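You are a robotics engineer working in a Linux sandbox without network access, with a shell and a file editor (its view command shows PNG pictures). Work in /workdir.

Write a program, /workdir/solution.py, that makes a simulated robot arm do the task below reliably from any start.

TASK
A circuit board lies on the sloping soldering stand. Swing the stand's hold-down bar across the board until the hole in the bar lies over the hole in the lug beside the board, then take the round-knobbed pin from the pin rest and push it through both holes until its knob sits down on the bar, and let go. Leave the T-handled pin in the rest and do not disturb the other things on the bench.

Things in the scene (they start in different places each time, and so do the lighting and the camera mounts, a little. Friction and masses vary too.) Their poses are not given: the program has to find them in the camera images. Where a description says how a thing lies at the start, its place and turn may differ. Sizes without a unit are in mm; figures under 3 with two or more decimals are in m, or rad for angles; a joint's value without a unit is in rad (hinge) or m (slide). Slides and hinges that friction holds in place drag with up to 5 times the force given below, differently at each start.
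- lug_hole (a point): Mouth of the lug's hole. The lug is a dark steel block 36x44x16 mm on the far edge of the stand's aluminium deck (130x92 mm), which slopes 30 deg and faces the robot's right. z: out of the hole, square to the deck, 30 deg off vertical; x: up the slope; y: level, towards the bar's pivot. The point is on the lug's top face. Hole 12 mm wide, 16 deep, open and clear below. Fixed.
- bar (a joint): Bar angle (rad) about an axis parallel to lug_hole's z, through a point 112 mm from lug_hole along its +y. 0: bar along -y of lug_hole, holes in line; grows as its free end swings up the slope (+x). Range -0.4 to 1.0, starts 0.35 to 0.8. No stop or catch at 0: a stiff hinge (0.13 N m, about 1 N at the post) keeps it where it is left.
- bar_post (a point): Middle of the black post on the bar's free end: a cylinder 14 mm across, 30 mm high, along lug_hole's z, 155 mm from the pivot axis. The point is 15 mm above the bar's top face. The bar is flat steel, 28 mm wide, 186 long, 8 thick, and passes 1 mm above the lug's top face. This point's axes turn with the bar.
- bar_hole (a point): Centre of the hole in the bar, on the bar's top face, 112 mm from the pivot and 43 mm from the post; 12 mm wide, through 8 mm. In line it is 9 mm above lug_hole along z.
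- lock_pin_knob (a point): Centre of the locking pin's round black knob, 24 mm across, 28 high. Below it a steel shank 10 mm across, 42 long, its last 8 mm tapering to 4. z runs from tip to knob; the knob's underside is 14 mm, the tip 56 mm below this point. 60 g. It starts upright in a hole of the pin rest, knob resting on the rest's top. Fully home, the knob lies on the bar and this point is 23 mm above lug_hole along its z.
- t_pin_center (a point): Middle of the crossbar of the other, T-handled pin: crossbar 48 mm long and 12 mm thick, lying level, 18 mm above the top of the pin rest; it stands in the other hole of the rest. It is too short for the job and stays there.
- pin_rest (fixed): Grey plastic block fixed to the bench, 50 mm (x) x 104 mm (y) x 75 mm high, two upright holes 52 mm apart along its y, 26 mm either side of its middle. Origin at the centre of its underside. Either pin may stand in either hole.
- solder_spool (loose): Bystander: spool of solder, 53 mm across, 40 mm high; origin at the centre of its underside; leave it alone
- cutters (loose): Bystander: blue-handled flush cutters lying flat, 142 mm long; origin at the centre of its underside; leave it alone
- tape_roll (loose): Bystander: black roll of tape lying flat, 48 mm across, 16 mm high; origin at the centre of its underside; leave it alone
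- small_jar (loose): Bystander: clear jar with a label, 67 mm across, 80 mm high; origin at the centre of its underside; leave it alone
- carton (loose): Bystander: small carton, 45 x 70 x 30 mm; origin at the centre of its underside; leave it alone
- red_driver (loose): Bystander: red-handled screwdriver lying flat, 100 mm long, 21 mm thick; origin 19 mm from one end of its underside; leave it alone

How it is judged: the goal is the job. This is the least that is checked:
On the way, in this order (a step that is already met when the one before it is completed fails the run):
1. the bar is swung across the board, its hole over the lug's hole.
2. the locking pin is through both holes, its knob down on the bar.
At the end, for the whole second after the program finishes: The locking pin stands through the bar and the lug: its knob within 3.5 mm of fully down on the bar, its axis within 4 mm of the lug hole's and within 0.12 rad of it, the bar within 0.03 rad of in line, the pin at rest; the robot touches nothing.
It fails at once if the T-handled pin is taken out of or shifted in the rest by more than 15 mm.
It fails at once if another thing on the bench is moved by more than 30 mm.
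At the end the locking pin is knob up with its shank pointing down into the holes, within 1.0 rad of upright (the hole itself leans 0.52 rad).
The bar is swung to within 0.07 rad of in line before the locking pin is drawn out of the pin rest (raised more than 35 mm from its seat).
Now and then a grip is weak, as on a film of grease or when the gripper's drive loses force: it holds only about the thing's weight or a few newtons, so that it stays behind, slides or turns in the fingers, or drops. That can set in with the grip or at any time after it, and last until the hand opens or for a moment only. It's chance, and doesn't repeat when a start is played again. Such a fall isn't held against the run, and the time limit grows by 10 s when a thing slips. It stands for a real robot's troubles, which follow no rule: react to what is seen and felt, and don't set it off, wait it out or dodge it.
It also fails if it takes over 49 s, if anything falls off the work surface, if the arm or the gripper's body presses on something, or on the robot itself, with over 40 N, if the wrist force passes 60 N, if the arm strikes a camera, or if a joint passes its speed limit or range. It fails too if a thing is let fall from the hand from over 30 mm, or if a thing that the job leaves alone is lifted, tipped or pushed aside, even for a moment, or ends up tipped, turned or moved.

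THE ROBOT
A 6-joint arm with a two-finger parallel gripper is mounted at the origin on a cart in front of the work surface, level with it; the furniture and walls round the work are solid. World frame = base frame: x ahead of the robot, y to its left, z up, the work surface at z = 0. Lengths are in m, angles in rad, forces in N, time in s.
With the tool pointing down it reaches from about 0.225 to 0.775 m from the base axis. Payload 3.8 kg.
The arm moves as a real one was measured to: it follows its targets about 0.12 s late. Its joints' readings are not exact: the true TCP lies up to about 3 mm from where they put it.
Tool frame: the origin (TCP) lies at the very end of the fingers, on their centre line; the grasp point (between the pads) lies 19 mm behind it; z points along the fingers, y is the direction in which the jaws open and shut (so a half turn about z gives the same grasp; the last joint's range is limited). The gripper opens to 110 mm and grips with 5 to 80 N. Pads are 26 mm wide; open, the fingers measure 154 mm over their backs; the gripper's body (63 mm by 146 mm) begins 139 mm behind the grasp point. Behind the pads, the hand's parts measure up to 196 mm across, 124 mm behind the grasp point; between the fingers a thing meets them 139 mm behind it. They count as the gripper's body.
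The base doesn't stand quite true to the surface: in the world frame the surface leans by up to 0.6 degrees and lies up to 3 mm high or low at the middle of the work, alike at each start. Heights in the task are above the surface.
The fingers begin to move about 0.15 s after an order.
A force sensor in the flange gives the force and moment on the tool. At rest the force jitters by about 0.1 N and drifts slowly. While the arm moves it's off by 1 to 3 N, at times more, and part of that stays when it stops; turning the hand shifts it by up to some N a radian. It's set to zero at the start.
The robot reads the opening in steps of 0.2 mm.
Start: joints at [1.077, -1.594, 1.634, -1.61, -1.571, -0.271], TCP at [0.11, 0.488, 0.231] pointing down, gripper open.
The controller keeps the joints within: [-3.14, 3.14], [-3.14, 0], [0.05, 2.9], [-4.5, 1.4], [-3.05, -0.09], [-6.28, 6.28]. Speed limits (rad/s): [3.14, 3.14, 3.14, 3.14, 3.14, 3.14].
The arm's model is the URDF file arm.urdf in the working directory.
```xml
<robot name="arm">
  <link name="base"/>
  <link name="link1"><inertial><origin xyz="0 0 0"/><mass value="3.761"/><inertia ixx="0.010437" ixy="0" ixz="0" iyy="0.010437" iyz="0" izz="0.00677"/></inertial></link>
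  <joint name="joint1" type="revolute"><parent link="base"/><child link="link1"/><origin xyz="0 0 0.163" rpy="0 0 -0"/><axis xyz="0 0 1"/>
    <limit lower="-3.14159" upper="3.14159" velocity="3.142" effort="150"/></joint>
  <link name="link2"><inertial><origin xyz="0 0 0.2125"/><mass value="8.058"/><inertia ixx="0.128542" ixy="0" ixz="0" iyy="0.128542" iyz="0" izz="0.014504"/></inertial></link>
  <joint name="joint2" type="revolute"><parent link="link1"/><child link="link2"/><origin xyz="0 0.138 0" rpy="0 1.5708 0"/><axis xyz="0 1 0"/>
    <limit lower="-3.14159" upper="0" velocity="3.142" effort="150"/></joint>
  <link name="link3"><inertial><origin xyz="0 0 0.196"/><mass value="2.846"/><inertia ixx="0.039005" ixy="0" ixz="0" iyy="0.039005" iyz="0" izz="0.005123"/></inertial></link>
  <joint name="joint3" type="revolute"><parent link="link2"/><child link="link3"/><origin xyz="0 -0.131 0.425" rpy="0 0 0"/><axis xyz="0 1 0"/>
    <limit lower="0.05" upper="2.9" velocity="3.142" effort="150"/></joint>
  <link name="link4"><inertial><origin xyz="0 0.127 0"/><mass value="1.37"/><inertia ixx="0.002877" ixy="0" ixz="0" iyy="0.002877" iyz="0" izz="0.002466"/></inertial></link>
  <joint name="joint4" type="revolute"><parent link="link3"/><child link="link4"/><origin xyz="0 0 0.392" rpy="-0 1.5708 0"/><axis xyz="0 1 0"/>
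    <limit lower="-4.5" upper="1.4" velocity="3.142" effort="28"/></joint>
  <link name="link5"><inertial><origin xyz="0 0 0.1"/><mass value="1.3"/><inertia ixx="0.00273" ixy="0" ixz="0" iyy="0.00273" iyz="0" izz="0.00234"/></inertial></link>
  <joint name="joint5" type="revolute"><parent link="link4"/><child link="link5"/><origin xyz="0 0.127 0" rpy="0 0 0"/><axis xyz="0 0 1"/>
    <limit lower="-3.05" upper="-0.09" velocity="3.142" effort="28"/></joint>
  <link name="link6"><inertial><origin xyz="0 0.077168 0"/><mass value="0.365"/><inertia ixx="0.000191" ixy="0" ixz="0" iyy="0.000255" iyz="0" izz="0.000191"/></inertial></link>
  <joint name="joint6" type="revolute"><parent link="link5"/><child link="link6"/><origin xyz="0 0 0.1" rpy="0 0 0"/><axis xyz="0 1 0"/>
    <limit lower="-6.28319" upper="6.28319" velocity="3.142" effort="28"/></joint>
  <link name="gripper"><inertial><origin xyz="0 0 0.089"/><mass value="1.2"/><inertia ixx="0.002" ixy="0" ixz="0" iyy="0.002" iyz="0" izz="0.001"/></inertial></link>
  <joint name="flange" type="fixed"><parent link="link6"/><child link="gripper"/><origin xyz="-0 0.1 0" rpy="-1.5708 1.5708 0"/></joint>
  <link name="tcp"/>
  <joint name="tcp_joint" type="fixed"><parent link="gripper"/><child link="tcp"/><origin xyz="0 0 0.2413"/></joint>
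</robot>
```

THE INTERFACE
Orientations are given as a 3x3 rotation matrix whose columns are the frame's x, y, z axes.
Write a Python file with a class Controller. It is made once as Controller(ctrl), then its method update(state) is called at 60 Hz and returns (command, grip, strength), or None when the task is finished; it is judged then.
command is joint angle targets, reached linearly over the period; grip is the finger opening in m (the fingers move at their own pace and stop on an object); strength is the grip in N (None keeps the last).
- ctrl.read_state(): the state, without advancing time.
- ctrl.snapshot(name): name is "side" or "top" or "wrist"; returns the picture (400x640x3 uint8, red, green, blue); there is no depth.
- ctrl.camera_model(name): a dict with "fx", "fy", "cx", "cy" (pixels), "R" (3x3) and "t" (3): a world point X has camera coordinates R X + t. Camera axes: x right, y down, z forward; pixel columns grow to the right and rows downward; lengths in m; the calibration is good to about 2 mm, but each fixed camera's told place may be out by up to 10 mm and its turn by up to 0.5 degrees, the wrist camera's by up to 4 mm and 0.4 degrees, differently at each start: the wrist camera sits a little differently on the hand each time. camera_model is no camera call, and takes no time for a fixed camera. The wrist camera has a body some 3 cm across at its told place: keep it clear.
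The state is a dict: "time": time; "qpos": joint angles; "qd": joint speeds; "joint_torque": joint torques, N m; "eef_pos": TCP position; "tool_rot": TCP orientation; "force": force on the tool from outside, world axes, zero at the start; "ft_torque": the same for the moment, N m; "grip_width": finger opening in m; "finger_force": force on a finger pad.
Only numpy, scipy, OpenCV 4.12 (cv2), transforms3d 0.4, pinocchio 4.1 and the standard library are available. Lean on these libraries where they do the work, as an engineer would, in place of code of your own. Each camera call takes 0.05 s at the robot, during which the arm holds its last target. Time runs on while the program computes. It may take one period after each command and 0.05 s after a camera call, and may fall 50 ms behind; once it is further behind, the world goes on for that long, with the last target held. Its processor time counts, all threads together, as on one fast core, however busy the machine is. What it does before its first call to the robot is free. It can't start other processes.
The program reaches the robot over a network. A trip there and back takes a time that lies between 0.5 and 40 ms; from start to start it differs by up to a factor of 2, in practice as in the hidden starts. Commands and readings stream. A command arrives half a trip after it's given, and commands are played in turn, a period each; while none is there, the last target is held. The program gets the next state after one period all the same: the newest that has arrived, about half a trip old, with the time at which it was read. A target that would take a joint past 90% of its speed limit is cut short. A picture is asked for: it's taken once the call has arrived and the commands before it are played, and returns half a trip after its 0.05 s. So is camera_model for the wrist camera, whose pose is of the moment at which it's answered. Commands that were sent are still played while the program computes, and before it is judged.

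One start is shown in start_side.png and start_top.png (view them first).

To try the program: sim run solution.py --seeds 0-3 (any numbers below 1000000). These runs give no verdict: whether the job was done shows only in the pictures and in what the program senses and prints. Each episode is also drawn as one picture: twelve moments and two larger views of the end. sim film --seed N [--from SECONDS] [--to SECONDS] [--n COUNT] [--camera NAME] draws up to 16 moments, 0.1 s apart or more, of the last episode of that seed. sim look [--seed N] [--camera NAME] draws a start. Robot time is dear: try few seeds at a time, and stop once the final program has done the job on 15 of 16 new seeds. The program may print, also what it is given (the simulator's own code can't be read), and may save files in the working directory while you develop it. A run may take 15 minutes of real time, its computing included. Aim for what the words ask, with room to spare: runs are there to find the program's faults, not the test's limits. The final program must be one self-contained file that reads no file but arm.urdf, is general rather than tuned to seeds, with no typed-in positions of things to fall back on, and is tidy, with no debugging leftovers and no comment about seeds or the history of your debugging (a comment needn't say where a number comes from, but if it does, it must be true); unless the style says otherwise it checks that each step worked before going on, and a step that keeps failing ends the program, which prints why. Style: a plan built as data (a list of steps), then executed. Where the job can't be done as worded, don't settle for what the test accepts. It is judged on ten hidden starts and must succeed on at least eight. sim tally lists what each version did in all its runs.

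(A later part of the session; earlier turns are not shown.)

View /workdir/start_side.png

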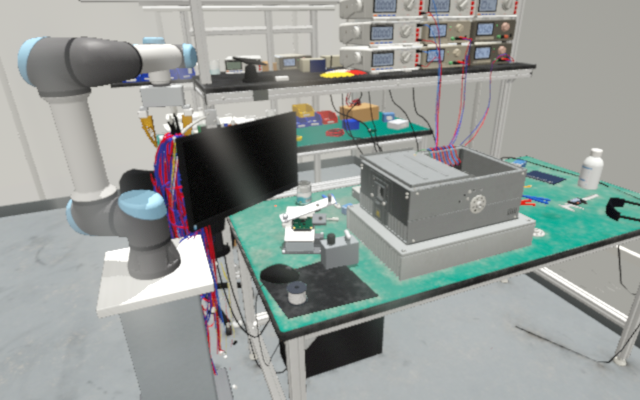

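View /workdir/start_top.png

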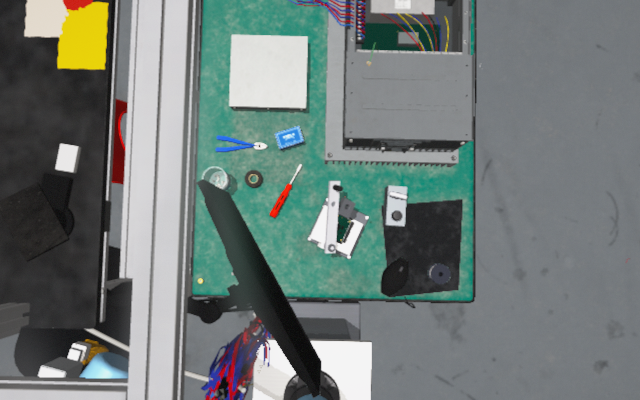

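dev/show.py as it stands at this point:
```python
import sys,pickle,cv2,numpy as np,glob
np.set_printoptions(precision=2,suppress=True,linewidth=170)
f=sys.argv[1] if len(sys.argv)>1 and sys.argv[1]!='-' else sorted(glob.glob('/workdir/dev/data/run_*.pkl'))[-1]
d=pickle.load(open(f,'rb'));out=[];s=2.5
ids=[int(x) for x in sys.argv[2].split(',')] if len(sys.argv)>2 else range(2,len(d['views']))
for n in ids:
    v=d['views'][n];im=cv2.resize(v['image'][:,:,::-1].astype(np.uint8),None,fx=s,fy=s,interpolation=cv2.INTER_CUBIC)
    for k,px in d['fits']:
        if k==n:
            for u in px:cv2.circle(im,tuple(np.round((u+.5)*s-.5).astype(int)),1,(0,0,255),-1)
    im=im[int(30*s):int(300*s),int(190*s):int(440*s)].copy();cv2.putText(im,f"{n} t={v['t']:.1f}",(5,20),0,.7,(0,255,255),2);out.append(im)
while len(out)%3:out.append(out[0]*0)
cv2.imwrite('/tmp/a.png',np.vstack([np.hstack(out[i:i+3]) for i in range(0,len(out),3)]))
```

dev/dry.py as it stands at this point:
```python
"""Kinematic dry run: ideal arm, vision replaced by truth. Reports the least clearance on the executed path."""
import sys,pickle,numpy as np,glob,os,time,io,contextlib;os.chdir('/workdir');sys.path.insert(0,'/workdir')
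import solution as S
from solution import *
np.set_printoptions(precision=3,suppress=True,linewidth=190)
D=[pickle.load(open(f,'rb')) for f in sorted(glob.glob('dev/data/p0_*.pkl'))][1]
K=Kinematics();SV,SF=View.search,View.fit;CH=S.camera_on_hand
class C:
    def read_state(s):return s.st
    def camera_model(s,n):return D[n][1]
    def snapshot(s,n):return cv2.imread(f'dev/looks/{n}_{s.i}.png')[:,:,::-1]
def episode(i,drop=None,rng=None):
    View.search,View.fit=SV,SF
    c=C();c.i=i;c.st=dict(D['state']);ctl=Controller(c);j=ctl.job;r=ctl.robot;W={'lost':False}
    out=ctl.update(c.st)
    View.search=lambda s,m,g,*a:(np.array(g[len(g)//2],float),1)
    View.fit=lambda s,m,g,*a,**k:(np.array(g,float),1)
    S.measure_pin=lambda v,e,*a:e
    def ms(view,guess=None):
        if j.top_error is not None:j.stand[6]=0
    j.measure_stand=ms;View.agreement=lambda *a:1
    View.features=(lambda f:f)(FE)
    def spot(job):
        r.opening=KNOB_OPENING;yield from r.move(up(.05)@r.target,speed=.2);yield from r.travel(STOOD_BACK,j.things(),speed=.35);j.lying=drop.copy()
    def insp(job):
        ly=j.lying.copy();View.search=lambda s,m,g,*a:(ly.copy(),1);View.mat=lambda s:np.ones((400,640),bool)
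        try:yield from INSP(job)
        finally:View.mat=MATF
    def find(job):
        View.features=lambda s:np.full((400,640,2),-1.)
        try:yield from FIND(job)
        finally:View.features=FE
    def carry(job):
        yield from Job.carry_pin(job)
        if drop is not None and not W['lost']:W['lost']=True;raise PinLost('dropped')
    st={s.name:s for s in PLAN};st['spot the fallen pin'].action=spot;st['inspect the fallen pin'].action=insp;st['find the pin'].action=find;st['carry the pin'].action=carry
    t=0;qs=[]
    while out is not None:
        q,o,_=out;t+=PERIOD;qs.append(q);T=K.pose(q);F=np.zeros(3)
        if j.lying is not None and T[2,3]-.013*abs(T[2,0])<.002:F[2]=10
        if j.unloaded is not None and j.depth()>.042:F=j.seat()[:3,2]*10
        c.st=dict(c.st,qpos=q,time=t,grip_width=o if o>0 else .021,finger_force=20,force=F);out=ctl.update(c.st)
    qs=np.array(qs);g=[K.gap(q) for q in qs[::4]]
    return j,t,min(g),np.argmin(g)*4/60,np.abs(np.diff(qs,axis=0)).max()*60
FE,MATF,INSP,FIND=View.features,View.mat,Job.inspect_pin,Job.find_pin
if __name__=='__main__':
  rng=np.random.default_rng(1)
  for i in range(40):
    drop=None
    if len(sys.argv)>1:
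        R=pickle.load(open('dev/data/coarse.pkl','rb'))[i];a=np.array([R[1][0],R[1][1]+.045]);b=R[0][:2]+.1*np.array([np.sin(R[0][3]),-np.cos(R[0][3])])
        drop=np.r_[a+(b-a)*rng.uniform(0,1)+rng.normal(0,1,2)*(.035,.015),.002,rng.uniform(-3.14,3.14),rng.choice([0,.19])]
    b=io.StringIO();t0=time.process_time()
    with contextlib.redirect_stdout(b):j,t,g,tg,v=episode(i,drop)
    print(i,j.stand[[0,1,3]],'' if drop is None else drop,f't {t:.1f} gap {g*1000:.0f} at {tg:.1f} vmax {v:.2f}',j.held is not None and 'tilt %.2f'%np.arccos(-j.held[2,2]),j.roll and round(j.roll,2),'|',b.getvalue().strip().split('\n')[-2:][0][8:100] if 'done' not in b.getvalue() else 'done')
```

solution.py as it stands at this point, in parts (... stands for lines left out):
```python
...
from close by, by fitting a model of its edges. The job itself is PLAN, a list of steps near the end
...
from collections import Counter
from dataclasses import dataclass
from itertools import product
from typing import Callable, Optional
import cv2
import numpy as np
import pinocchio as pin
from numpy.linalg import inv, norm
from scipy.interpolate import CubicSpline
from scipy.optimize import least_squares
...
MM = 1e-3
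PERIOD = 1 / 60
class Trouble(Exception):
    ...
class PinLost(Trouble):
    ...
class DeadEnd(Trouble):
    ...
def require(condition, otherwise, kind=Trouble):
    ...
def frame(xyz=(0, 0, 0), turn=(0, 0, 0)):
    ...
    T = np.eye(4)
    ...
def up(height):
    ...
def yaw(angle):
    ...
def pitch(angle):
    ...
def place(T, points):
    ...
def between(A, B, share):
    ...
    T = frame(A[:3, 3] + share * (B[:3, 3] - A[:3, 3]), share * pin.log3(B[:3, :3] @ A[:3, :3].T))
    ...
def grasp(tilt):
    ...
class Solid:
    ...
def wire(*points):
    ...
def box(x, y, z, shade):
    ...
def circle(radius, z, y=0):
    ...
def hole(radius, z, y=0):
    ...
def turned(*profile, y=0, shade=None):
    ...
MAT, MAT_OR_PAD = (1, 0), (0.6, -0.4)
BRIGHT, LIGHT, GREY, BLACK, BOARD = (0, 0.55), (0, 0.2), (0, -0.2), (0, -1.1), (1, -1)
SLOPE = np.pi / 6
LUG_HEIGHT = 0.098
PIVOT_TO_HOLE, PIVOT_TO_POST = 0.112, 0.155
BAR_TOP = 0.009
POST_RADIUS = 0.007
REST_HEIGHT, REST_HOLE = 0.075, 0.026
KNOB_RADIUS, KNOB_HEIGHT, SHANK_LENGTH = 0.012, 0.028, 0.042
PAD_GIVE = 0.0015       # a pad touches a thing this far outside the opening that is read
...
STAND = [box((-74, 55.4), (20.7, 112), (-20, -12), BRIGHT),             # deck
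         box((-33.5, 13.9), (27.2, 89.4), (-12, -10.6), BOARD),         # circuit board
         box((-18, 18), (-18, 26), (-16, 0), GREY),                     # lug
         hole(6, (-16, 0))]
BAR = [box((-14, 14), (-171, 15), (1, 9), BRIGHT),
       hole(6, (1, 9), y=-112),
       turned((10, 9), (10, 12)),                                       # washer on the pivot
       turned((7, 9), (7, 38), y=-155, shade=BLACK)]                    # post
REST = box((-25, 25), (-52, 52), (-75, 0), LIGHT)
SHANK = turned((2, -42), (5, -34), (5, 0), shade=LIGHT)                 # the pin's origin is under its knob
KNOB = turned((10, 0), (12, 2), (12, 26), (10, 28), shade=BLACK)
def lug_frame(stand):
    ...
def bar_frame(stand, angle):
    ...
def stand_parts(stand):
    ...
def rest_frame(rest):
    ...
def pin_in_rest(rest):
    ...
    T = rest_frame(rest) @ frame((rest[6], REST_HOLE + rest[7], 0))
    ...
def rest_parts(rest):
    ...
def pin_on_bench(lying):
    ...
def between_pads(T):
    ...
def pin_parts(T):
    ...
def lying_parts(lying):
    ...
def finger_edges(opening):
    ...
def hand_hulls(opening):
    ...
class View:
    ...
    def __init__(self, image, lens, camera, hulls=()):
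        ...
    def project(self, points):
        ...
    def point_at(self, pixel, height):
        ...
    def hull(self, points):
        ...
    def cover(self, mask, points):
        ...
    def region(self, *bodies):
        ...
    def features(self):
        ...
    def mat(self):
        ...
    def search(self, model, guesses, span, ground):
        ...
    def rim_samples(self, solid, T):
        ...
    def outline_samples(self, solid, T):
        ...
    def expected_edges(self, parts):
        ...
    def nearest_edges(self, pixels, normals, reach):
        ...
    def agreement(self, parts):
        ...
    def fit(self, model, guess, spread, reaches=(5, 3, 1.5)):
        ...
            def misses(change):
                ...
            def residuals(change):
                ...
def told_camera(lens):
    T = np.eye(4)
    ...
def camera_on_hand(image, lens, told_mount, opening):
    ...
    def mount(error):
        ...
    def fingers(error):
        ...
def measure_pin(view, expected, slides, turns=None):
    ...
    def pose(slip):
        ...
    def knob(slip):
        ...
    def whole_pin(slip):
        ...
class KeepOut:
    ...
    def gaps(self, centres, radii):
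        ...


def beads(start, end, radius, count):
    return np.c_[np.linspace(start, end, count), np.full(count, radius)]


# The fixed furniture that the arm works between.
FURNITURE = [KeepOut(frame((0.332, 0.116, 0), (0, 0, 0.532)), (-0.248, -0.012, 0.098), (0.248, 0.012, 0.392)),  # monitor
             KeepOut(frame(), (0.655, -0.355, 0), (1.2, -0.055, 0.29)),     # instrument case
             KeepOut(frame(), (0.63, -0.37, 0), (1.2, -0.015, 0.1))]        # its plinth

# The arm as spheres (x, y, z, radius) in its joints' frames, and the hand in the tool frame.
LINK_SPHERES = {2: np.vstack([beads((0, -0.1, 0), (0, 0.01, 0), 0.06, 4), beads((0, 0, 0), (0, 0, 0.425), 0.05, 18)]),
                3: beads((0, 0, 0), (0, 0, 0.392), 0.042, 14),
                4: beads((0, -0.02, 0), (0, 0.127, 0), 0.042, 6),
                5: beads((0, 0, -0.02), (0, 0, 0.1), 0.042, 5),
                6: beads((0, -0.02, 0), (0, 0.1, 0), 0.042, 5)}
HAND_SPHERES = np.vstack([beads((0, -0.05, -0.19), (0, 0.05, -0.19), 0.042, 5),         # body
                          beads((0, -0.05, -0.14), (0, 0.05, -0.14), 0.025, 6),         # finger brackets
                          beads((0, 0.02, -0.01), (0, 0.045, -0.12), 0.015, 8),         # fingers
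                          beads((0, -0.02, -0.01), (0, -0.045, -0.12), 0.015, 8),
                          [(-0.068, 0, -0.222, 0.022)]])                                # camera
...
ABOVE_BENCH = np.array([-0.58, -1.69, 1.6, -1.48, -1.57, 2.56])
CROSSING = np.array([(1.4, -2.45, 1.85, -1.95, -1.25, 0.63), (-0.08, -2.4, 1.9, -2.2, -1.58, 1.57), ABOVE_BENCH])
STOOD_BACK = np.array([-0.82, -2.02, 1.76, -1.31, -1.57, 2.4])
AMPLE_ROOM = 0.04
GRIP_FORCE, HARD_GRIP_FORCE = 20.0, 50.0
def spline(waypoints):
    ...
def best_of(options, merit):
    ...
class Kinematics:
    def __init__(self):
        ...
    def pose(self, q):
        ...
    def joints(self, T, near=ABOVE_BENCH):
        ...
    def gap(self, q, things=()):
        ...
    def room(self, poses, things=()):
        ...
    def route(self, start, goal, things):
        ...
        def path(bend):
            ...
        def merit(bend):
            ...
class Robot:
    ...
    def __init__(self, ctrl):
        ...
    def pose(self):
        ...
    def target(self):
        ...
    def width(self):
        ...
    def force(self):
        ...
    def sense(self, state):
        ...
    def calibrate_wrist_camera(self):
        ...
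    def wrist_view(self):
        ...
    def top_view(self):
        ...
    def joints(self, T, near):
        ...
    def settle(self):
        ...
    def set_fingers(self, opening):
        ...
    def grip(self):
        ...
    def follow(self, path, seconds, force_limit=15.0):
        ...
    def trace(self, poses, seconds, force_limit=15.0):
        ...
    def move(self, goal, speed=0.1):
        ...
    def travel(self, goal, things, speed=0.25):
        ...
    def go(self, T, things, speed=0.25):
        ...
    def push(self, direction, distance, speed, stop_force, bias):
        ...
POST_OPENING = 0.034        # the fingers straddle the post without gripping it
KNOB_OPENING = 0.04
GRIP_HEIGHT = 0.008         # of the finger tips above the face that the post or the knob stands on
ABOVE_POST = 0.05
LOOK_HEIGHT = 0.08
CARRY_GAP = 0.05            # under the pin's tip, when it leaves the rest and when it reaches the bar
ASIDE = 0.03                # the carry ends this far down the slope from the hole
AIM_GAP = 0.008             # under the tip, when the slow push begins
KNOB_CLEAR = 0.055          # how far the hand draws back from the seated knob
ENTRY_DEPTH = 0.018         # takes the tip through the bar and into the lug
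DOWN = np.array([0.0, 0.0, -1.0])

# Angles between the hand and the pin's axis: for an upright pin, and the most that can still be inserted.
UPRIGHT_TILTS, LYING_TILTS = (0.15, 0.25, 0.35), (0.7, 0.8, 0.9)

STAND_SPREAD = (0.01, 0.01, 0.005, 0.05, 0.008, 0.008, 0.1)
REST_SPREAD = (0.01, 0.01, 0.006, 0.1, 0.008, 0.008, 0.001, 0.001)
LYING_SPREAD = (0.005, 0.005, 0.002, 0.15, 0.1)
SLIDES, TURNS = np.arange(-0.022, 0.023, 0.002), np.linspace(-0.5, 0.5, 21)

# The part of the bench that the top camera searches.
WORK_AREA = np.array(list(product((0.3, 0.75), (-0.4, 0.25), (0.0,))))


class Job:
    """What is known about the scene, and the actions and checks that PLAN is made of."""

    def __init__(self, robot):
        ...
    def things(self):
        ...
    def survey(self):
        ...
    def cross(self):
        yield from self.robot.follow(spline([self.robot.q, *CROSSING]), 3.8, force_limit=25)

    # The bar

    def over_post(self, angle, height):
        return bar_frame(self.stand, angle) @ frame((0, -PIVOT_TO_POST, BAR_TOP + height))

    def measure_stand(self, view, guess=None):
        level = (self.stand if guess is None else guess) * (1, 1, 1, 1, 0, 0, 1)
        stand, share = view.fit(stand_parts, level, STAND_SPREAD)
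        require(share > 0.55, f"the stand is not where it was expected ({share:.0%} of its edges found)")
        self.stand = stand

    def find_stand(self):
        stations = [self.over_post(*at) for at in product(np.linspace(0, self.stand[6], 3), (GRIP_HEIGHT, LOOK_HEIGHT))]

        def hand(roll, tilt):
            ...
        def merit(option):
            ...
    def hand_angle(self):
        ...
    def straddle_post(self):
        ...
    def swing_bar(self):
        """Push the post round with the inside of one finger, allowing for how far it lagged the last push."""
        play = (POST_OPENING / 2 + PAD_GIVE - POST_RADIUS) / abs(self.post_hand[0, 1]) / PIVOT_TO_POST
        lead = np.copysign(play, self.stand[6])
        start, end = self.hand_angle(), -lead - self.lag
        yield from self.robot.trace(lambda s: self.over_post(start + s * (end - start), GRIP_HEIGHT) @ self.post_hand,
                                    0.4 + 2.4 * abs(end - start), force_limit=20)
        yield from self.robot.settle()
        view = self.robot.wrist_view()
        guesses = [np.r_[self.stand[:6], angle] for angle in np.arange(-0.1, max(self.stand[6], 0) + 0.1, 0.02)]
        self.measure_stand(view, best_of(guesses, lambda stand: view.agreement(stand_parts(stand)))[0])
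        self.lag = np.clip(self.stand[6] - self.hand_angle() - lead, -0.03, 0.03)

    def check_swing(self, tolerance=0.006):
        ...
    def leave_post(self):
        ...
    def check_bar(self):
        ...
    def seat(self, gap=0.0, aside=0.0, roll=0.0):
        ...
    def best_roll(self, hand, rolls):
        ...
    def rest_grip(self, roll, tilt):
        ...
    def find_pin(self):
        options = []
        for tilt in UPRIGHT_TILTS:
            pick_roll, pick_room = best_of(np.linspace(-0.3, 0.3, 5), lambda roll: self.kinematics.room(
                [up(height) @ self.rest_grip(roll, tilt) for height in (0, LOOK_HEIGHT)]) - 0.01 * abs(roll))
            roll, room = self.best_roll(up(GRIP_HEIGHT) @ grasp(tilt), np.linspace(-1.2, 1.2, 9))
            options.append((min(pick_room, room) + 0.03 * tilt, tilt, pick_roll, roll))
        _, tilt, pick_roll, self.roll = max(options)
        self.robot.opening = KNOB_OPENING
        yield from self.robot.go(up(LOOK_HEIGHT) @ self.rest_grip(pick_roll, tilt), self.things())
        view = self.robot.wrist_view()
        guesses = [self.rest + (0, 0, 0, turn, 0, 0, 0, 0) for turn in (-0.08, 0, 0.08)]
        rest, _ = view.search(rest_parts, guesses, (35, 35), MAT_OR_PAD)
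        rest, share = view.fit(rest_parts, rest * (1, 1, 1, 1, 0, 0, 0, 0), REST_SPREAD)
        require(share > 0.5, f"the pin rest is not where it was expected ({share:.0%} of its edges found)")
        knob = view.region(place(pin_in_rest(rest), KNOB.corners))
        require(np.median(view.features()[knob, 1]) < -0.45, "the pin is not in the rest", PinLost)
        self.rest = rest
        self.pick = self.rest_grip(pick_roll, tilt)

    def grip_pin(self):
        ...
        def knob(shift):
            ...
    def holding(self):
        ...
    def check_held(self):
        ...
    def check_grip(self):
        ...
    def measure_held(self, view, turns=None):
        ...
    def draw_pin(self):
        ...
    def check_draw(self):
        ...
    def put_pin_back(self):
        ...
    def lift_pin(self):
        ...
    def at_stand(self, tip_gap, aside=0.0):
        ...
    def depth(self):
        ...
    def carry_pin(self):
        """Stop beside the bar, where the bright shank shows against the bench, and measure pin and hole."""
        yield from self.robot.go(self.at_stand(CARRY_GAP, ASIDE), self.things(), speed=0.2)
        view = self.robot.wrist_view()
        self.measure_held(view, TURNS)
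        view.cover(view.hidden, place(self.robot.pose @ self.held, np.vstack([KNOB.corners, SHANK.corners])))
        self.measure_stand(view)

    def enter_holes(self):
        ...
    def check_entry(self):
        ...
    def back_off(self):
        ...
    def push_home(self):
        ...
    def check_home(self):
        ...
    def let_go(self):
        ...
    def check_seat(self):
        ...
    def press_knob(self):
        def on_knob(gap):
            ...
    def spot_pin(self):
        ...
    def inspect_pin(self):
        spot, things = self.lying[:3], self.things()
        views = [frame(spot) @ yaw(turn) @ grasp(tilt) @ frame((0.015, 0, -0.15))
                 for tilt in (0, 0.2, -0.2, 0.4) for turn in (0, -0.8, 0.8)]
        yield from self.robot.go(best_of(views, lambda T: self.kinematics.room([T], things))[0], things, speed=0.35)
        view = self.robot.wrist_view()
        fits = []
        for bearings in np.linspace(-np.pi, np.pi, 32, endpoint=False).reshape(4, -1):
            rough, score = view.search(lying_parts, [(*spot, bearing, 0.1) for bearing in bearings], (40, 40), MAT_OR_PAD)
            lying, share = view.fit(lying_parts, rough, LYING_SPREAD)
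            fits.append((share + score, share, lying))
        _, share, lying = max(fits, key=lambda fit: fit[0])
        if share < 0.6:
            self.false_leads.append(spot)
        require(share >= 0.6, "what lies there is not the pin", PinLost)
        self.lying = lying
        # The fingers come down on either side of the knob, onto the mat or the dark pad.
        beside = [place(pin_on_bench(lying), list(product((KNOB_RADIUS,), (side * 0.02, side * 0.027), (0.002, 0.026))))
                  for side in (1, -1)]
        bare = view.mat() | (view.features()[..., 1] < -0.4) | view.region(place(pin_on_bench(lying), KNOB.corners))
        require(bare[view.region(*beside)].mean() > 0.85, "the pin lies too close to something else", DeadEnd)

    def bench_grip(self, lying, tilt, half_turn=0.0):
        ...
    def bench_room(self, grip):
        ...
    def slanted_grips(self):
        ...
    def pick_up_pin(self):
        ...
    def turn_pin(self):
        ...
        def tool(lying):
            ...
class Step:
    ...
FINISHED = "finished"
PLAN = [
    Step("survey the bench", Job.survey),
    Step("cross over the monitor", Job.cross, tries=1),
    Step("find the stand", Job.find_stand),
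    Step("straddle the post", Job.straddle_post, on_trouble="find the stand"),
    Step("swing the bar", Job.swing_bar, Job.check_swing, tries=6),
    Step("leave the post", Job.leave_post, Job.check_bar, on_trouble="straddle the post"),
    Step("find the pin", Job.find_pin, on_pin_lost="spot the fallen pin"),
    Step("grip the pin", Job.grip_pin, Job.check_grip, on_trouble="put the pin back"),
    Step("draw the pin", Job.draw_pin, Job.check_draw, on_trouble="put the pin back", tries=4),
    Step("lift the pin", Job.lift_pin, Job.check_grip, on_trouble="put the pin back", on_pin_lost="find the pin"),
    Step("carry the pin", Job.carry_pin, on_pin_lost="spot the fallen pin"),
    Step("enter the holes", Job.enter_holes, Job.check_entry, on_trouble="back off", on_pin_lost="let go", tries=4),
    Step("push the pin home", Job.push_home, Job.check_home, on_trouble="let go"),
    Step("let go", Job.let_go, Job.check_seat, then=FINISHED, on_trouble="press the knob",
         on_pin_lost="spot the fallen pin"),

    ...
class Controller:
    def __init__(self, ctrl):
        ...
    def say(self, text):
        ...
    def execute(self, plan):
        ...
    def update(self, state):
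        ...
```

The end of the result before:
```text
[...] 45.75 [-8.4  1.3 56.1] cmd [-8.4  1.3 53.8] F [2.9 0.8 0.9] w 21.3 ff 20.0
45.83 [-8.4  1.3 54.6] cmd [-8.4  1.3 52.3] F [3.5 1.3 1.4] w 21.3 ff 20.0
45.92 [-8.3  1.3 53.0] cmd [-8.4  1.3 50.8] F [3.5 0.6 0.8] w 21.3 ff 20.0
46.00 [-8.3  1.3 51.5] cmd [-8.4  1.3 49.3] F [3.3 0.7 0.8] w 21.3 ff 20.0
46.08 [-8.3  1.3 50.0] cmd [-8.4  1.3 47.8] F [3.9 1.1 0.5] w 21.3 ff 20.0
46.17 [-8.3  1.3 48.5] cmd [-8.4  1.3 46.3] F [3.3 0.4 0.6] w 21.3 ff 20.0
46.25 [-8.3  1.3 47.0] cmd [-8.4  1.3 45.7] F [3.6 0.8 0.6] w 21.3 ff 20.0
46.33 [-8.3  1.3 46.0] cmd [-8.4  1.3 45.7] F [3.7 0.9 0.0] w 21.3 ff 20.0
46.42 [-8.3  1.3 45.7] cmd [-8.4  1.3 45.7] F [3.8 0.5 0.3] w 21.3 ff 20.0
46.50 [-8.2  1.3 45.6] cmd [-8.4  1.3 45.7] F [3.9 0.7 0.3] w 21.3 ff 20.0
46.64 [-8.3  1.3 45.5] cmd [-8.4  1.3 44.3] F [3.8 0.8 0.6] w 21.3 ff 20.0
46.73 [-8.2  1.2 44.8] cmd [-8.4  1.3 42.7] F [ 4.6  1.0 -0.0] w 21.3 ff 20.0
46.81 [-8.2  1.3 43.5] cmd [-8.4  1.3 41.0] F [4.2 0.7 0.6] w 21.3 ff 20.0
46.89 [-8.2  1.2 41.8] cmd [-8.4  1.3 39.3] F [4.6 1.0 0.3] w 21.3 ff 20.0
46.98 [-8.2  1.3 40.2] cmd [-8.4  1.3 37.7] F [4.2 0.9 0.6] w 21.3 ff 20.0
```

```bash
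cd /workdir && cat > /tmp/r.py <<'E'
import sys,pickle,glob,numpy as np;sys.path.insert(0,'/workdir')
from solution import *
np.set_printoptions(precision=1,suppress=True,linewidth=170)
d=pickle.load(open(sorted(glob.glob('dev/data/run_*.pkl'))[-1],'rb'))
st=np.array([521.9, 40.2, 101.0, -279.1, 0,0, 2.3])/1000
for n in (14,15):
  v=d['views'][n];V=View(v['image'],v['lens'],v['camera'],v['hulls'])
  V.cover(V.hidden, place(v['pose']@d['job']['held'], np.vstack([KNOB.corners,SHANK.corners])))
  for sp in (STAND_SPREAD,(.01,.01,.005,.05,.008,.008,.01),(.01,.01,.005,.05,.008,.008,.003),(.003,.003,.003,.01,.008,.008,.003),(.003,.003,.003,.005,.005,.005,.001)):
    p,s=V.fit(stand_parts,st,sp);print(n,p*1000,round(s,2))
E
python3 /tmp/r.py; python3 dev/show.py - 14
```

View /tmp/a.png

```text
14 [ 520.3   41.8   98.7 -286.8   20.4   -6.5   23. ] 0.71
14 [ 520.3   41.7   98.8 -288.    21.4   -7.5   24.3] 0.69
14 [ 520.4   42.1   97.1 -277.3   20.3    0.7    8.4] 0.64
14 [ 520.5   42.1   97.2 -277.6   20.4    0.     8.4] 0.64
14 [ 520.4   42.5   95.8 -272.4   17.6    6.9    4.1] 0.68
15 [ 520.8   40.9   98.4 -291.4   16.4   -2.3   31.2] 0.84
15 [ 520.9   41.    98.3 -290.5   16.2   -2.2   29.8] 0.85
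15 [ 520.9   41.3   97.4 -278.3   15.6   -2.4   15.8] 0.76
15 [ 520.9   41.3   97.4 -278.1   15.5   -2.4   15.6] 0.76
15 [ 521.4   43.    99.  -273.4    4.3   -5.6    2.9] 0.75
```

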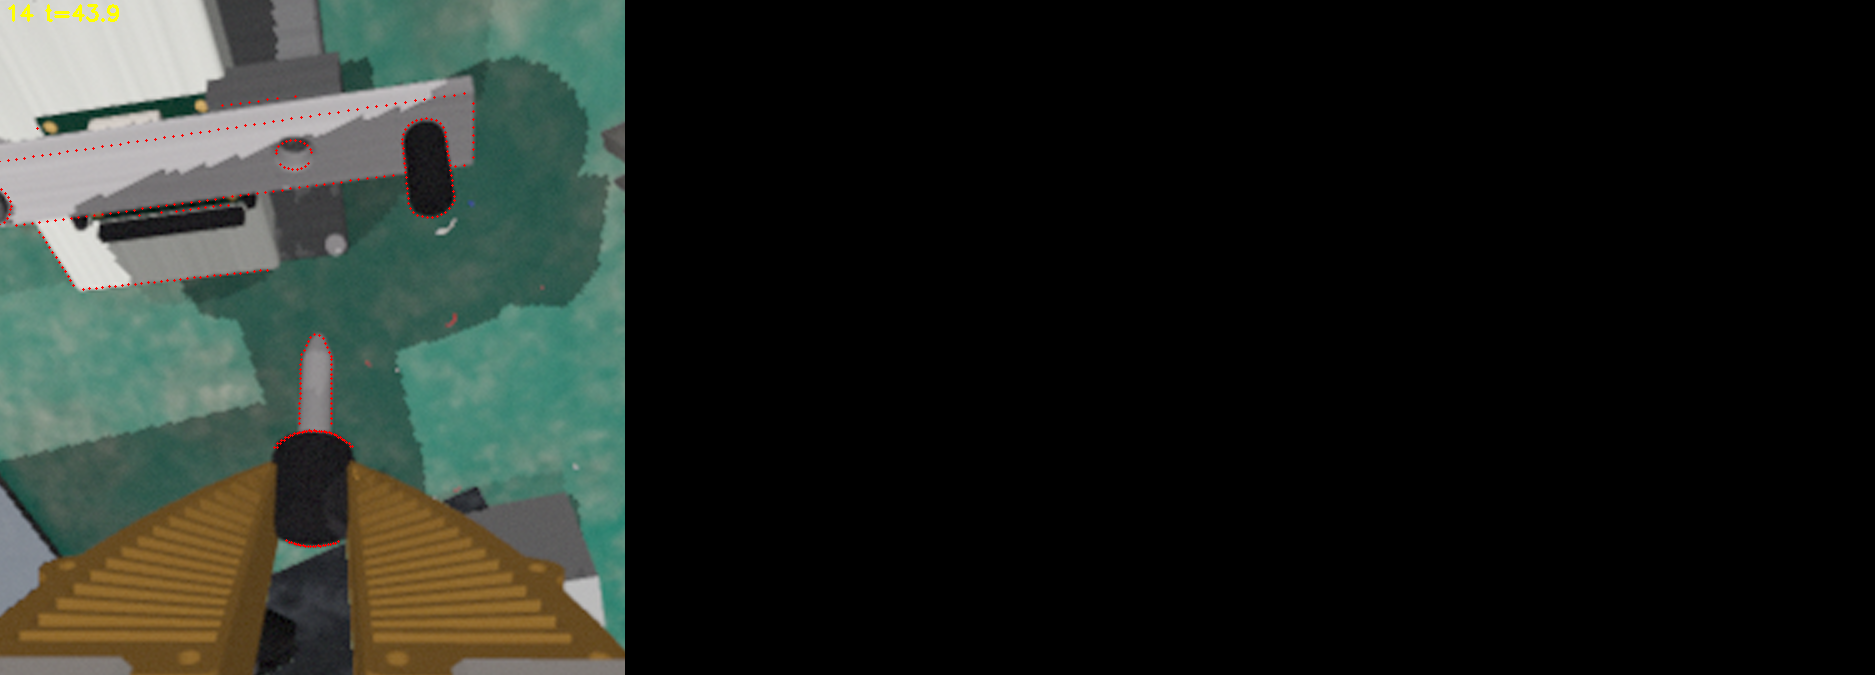

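```bash
cd /workdir && python3 - <<'E'
s=open('solution.py').read()
s=s.replace('''    def measure_stand(self, view, guess=None):
        level = (self.stand if guess is None else guess) * (1, 1, 1, 1, 0, 0, 1)
        stand, share = view.fit(stand_parts, level, STAND_SPREAD)
''','''    def measure_stand(self, view, guess=None, spread=STAND_SPREAD):
        level = (self.stand if guess is None else guess) * (1, 1, 1, 1, 0, 0, 1)
        stand, share = view.fit(stand_parts, level, spread)
''')
s=s.replace('''np.vstack([KNOB.corners, SHANK.corners])))
        self.measure_stand(view)
''','''np.vstack([KNOB.corners, SHANK.corners])))
        self.measure_stand(view, spread=SHUT_STAND_SPREAD)
''')
s=s.replace('''        view = self.robot.wrist_view()
        self.measure_stand(view)
        # A free pin''','''        view = self.robot.wrist_view()
        self.measure_stand(view, spread=SHUT_STAND_SPREAD)
        # A free pin''')
# move constants
old='''STAND_SPREAD = (0.01, 0.01, 0.005, 0.05, 0.008, 0.008, 0.1)
'''
s=s.replace(old,'''# How far each model's parameters may be from their guess when a fit begins.
STAND_SPREAD = (0.01, 0.01, 0.005, 0.05, 0.008, 0.008, 0.1)
SHUT_STAND_SPREAD = (*STAND_SPREAD[:6], 0.003)
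''')
s=s.replace('''LYING_SPREAD = (0.005, 0.005, 0.002, 0.15, 0.1)
SLIDES, TURNS''','''LYING_SPREAD = (0.005, 0.005, 0.002, 0.15, 0.1)

# The ways in which the pin may have slipped between the pads.
SLIDES, TURNS''')
open('solution.py','w').write(s)
E
python3 -m pyflakes solution.py 2>&1 | head; awk 'length>120{print FILENAME": "FNR": "length}' solution.py
python3 - <<'E'
import ast,re
src=open('/workdir/solution.py').read();t=ast.parse(src)
names=set()
for n in ast.walk(t):
    if isinstance(n,(ast.FunctionDef,ast.ClassDef)):names.add(n.name)
for n in t.body:
    if isinstance(n,ast.Assign):
        for x in ast.walk(n.targets[0]):
            if isinstance(x,ast.Name):names.add(x.id)
print([n for n in names if len(re.findall(r'\b'+n+r'\b',src))<2])
E
python3 dev/dry.py | awk '{print $NF}' | sort | uniq -c
```

```text
solution.py: 460: 121
solution.py: 1027: 122
['update']
Traceback (most recent call last):
  File "/workdir/dev/dry.py", line 54, in <module>
    with contextlib.redirect_stdout(b):j,t,g,tg,v=episode(i,drop)
                                                  ~~~~~~~^^^^^^^^
  File "/workdir/dev/dry.py", line 42, in episode
    c.st=dict(c.st,qpos=q,time=t,grip_width=o if o>0 else .021,finger_force=20,force=F);out=ctl.update(c.st)
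                                                                                            ~~~~~~~~~~^^^^^^
  File "/workdir/solution.py", line 1189, in update
    next(self.periods)
    ~~~~^^^^^^^^^^^^^^
  File "/workdir/solution.py", line 1172, in execute
    yield from step.action(self.job)
  File "/workdir/dev/dry.py", line 34, in carry
    yield from Job.carry_pin(job)
  File "/workdir/solution.py", line 939, in carry_pin
    self.measure_stand(view, spread=SHUT_STAND_SPREAD)
    ~~~~~~~~~~~~~~~~~~^^^^^^^^^^^^^^^^^^^^^^^^^^^^^^^^
TypeError: episode.<locals>.ms() got an unexpected keyword argument 'spread'
```

```bash
cd /workdir && python3 - <<'E'
s=open('solution.py').read()
old=s[s.index('FURNITURE = ['):s.index('# The arm as spheres')]
new='''MONITOR = KeepOut(frame((0.332, 0.116, 0), (0, 0, 0.532)), (-0.248, -0.012, 0.098), (0.248, 0.012, 0.392))
INSTRUMENT_CASE = KeepOut(frame(), (0.655, -0.355, 0), (1.2, -0.055, 0.29))
PLINTH = KeepOut(frame(), (0.63, -0.37, 0), (1.2, -0.015, 0.1))
FURNITURE = [MONITOR, INSTRUMENT_CASE, PLINTH]

'''
s=s.replace(old,new)
s=s.replace('''            rough, score = view.search(lying_parts, [(*spot, bearing, 0.1) for bearing in bearings], (40, 40), MAT_OR_PAD)
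''','''            guesses = [(*spot, bearing, 0.1) for bearing in bearings]
            rough, score = view.search(lying_parts, guesses, (40, 40), MAT_OR_PAD)
''')
open('solution.py','w').write(s)
E
sed -i 's/def ms(view,guess=None)/def ms(view,guess=None,spread=None)/; s/def ms(v,g=None)/def ms(v,g=None,spread=None)/' dev/dry.py; grep -n "def ms" dev/dry.py; awk 'length>120' solution.py; python3 dev/dry.py | awk '{print $NF}' | sort | uniq -c
```

```text
19:    def ms(view,guess=None,spread=None):
     40 done
```

```bash
cd /workdir && sim run solution.py --seeds 100-103
```

```text
seed 100: ran (17.67 s, 0.46 s of it while the program computed)
  peaks (forces smoothed over 0.04 s; joint_speed as a share of its limit): {'wrist_N': 3.99, 'joint_speed': 0.65}
  printed:
     12.8 s  find the pin: the pin is not in the rest
     14.7 s  spot the fallen pin: the pin is nowhere to be seen on the bench
     16.3 s  spot the fallen pin: the pin is nowhere to be seen on the bench
     16.3 s  giving up on 'spot the fallen pin' after 2 failed tries
seed 101: ran (24.57 s, 0.44 s of it while the program computed)
  peaks (forces smoothed over 0.04 s; joint_speed as a share of its limit): {'wrist_N': 9.0, 'joint_speed': 0.65}
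  printed:
     23.2 s  done: knob -1.5 mm above its seat, bar 0.002 rad out of line
seed 102: ran (17.85 s, 0.33 s of it while the program computed)
  peaks (forces smoothed over 0.04 s; joint_speed as a share of its limit): {'wrist_N': 6.06, 'joint_speed': 0.65}
  printed:
      9.6 s  swing the bar: the bar is 0.011 rad out of line
     12.9 s  find the pin: the pin is not in the rest
     14.9 s  spot the fallen pin: the pin is nowhere to be seen on the bench
     16.5 s  spot the fallen pin: the pin is nowhere to be seen on the bench
     16.5 s  giving up on 'spot the fallen pin' after 2 failed tries
seed 103: ran (26.72 s, 0.4 s of it while the program computed)
  peaks (forces smoothed over 0.04 s; joint_speed as a share of its limit): {'wrist_N': 9.19, 'joint_speed': 0.65}
  printed:
     10.1 s  swing the bar: the bar is 0.009 rad out of line
     25.4 s  done: knob -1.3 mm above its seat, bar 0.004 rad out of line
seed 100 drawn, picture: /workdir/pics/film_25_100.png
seed 101 drawn, picture: /workdir/pics/film_25_101.png
seed 102 drawn, picture: /workdir/pics/film_25_102.png
seed 103 drawn, picture: /workdir/pics/film_25_103.png
4 run
```

```bash
cd /workdir && sim film --seed 100 --from 12.5 --to 12.8 --n 2 --camera wrist; sim film --seed 102 --from 12.6 --to 12.9 --n 2 --camera wrist; ls dev dev/data pics | head -150
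```

View /workdir/pics/film_25_100.png

```text
picture: /workdir/pics/part_4_100.png
picture: /workdir/pics/part_5_102.png
dev:
bench.py
clear.py
data
dbg.py
dims.py
drop.py
drop2.py
dry.py
ev.py
ev2.py
fing.py
g2.py
g3.py
g4.py
g5.py
geo.py
go.sh
hooks.py
kn.py
looks
off.py
par.py
probe0.py
probe1.py
route.py
show.py
t1.py
t2.py
top40.py
tr.py
tw.py
v1.py
v2.py
x.py
z.py

dev/data:
coarse.pkl
p0_1799217126310.pkl
p0_1799217126401.pkl
p0_1799217126651.pkl
run_218636412.pkl
run_218718926.pkl
run_219459582.pkl
run_219474910.pkl
run_219515733.pkl
run_219516710.pkl
run_219816556.pkl
run_219819554.pkl
run_219819853.pkl
run_219823075.pkl
run_219870425.pkl
run_219872658.pkl
run_219876562.pkl
run_219954042.pkl
run_220157359.pkl
run_220276972.pkl
run_220550404.pkl
survey.pkl

pics:
film_10_4.png
film_10_5.png
film_17_0.png
film_17_21.png
film_17_34.png
film_18_5.png
film_19_8.png
film_20_8.png
film_21_8.png
film_25_100.png
film_25_101.png
film_25_102.png
film_25_103.png
film_4_2.png
film_5_2.png
film_6_2.png
film_8_0.png
film_8_1.png
look_1.png
look_10.png
look_11.png
look_12.png
look_13.png
look_14.png
look_15.png
look_16.png
look_2.png
look_3.png
look_4.png
look_5.png
look_6.png
look_7.png
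look_8.png
look_9.png
part_0_0.png
part_1_8.png
part_2_8.png
part_3_8.png
part_4_100.png
part_5_102.png
```

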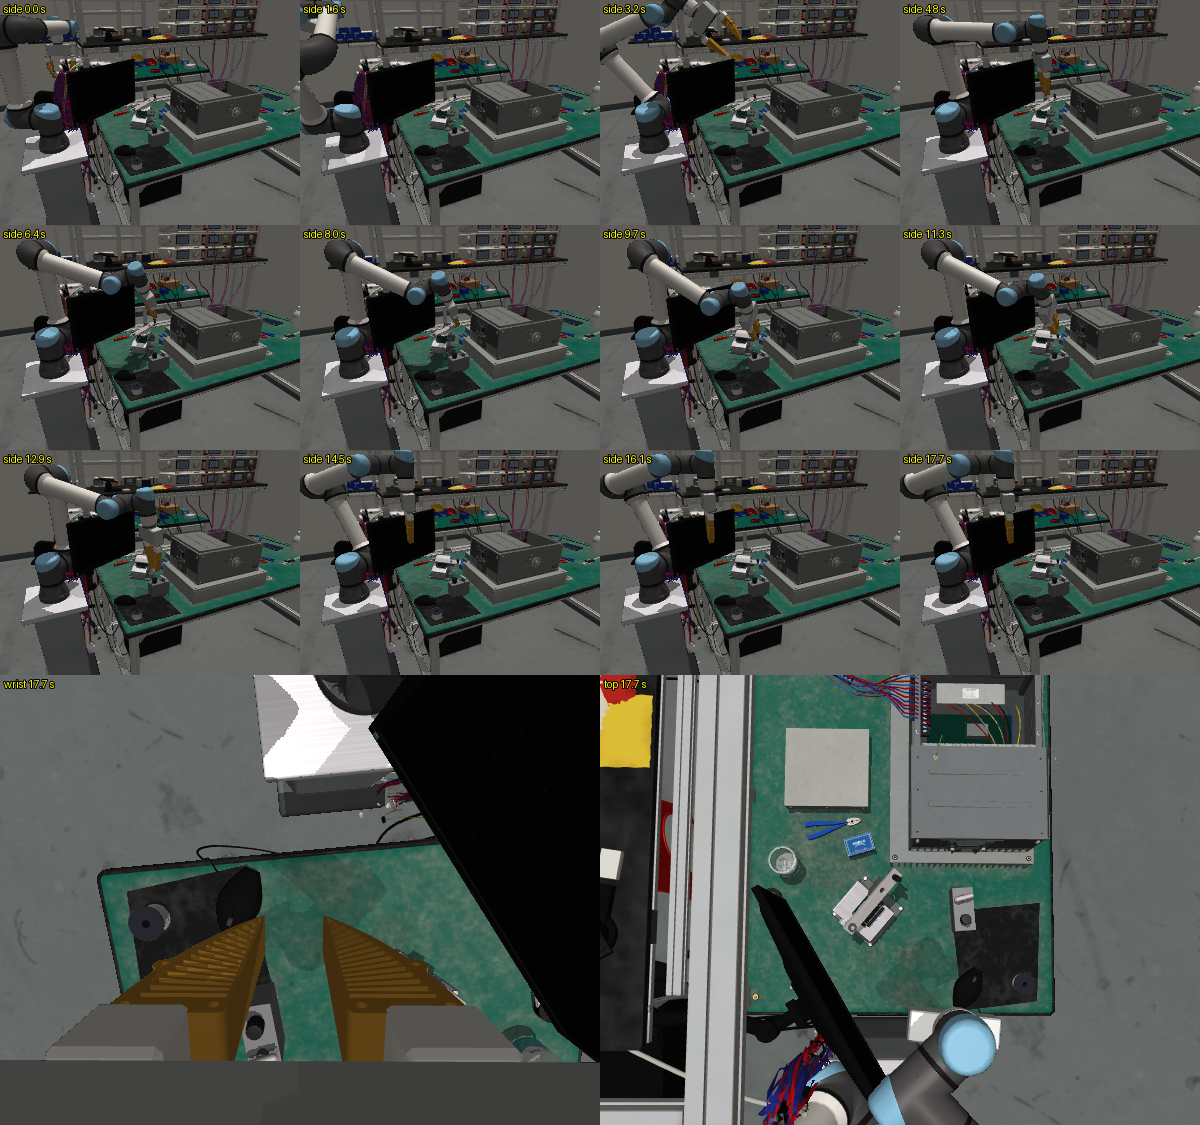

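View /workdir/pics/part_4_100.png

View /workdir/pics/part_5_102.png

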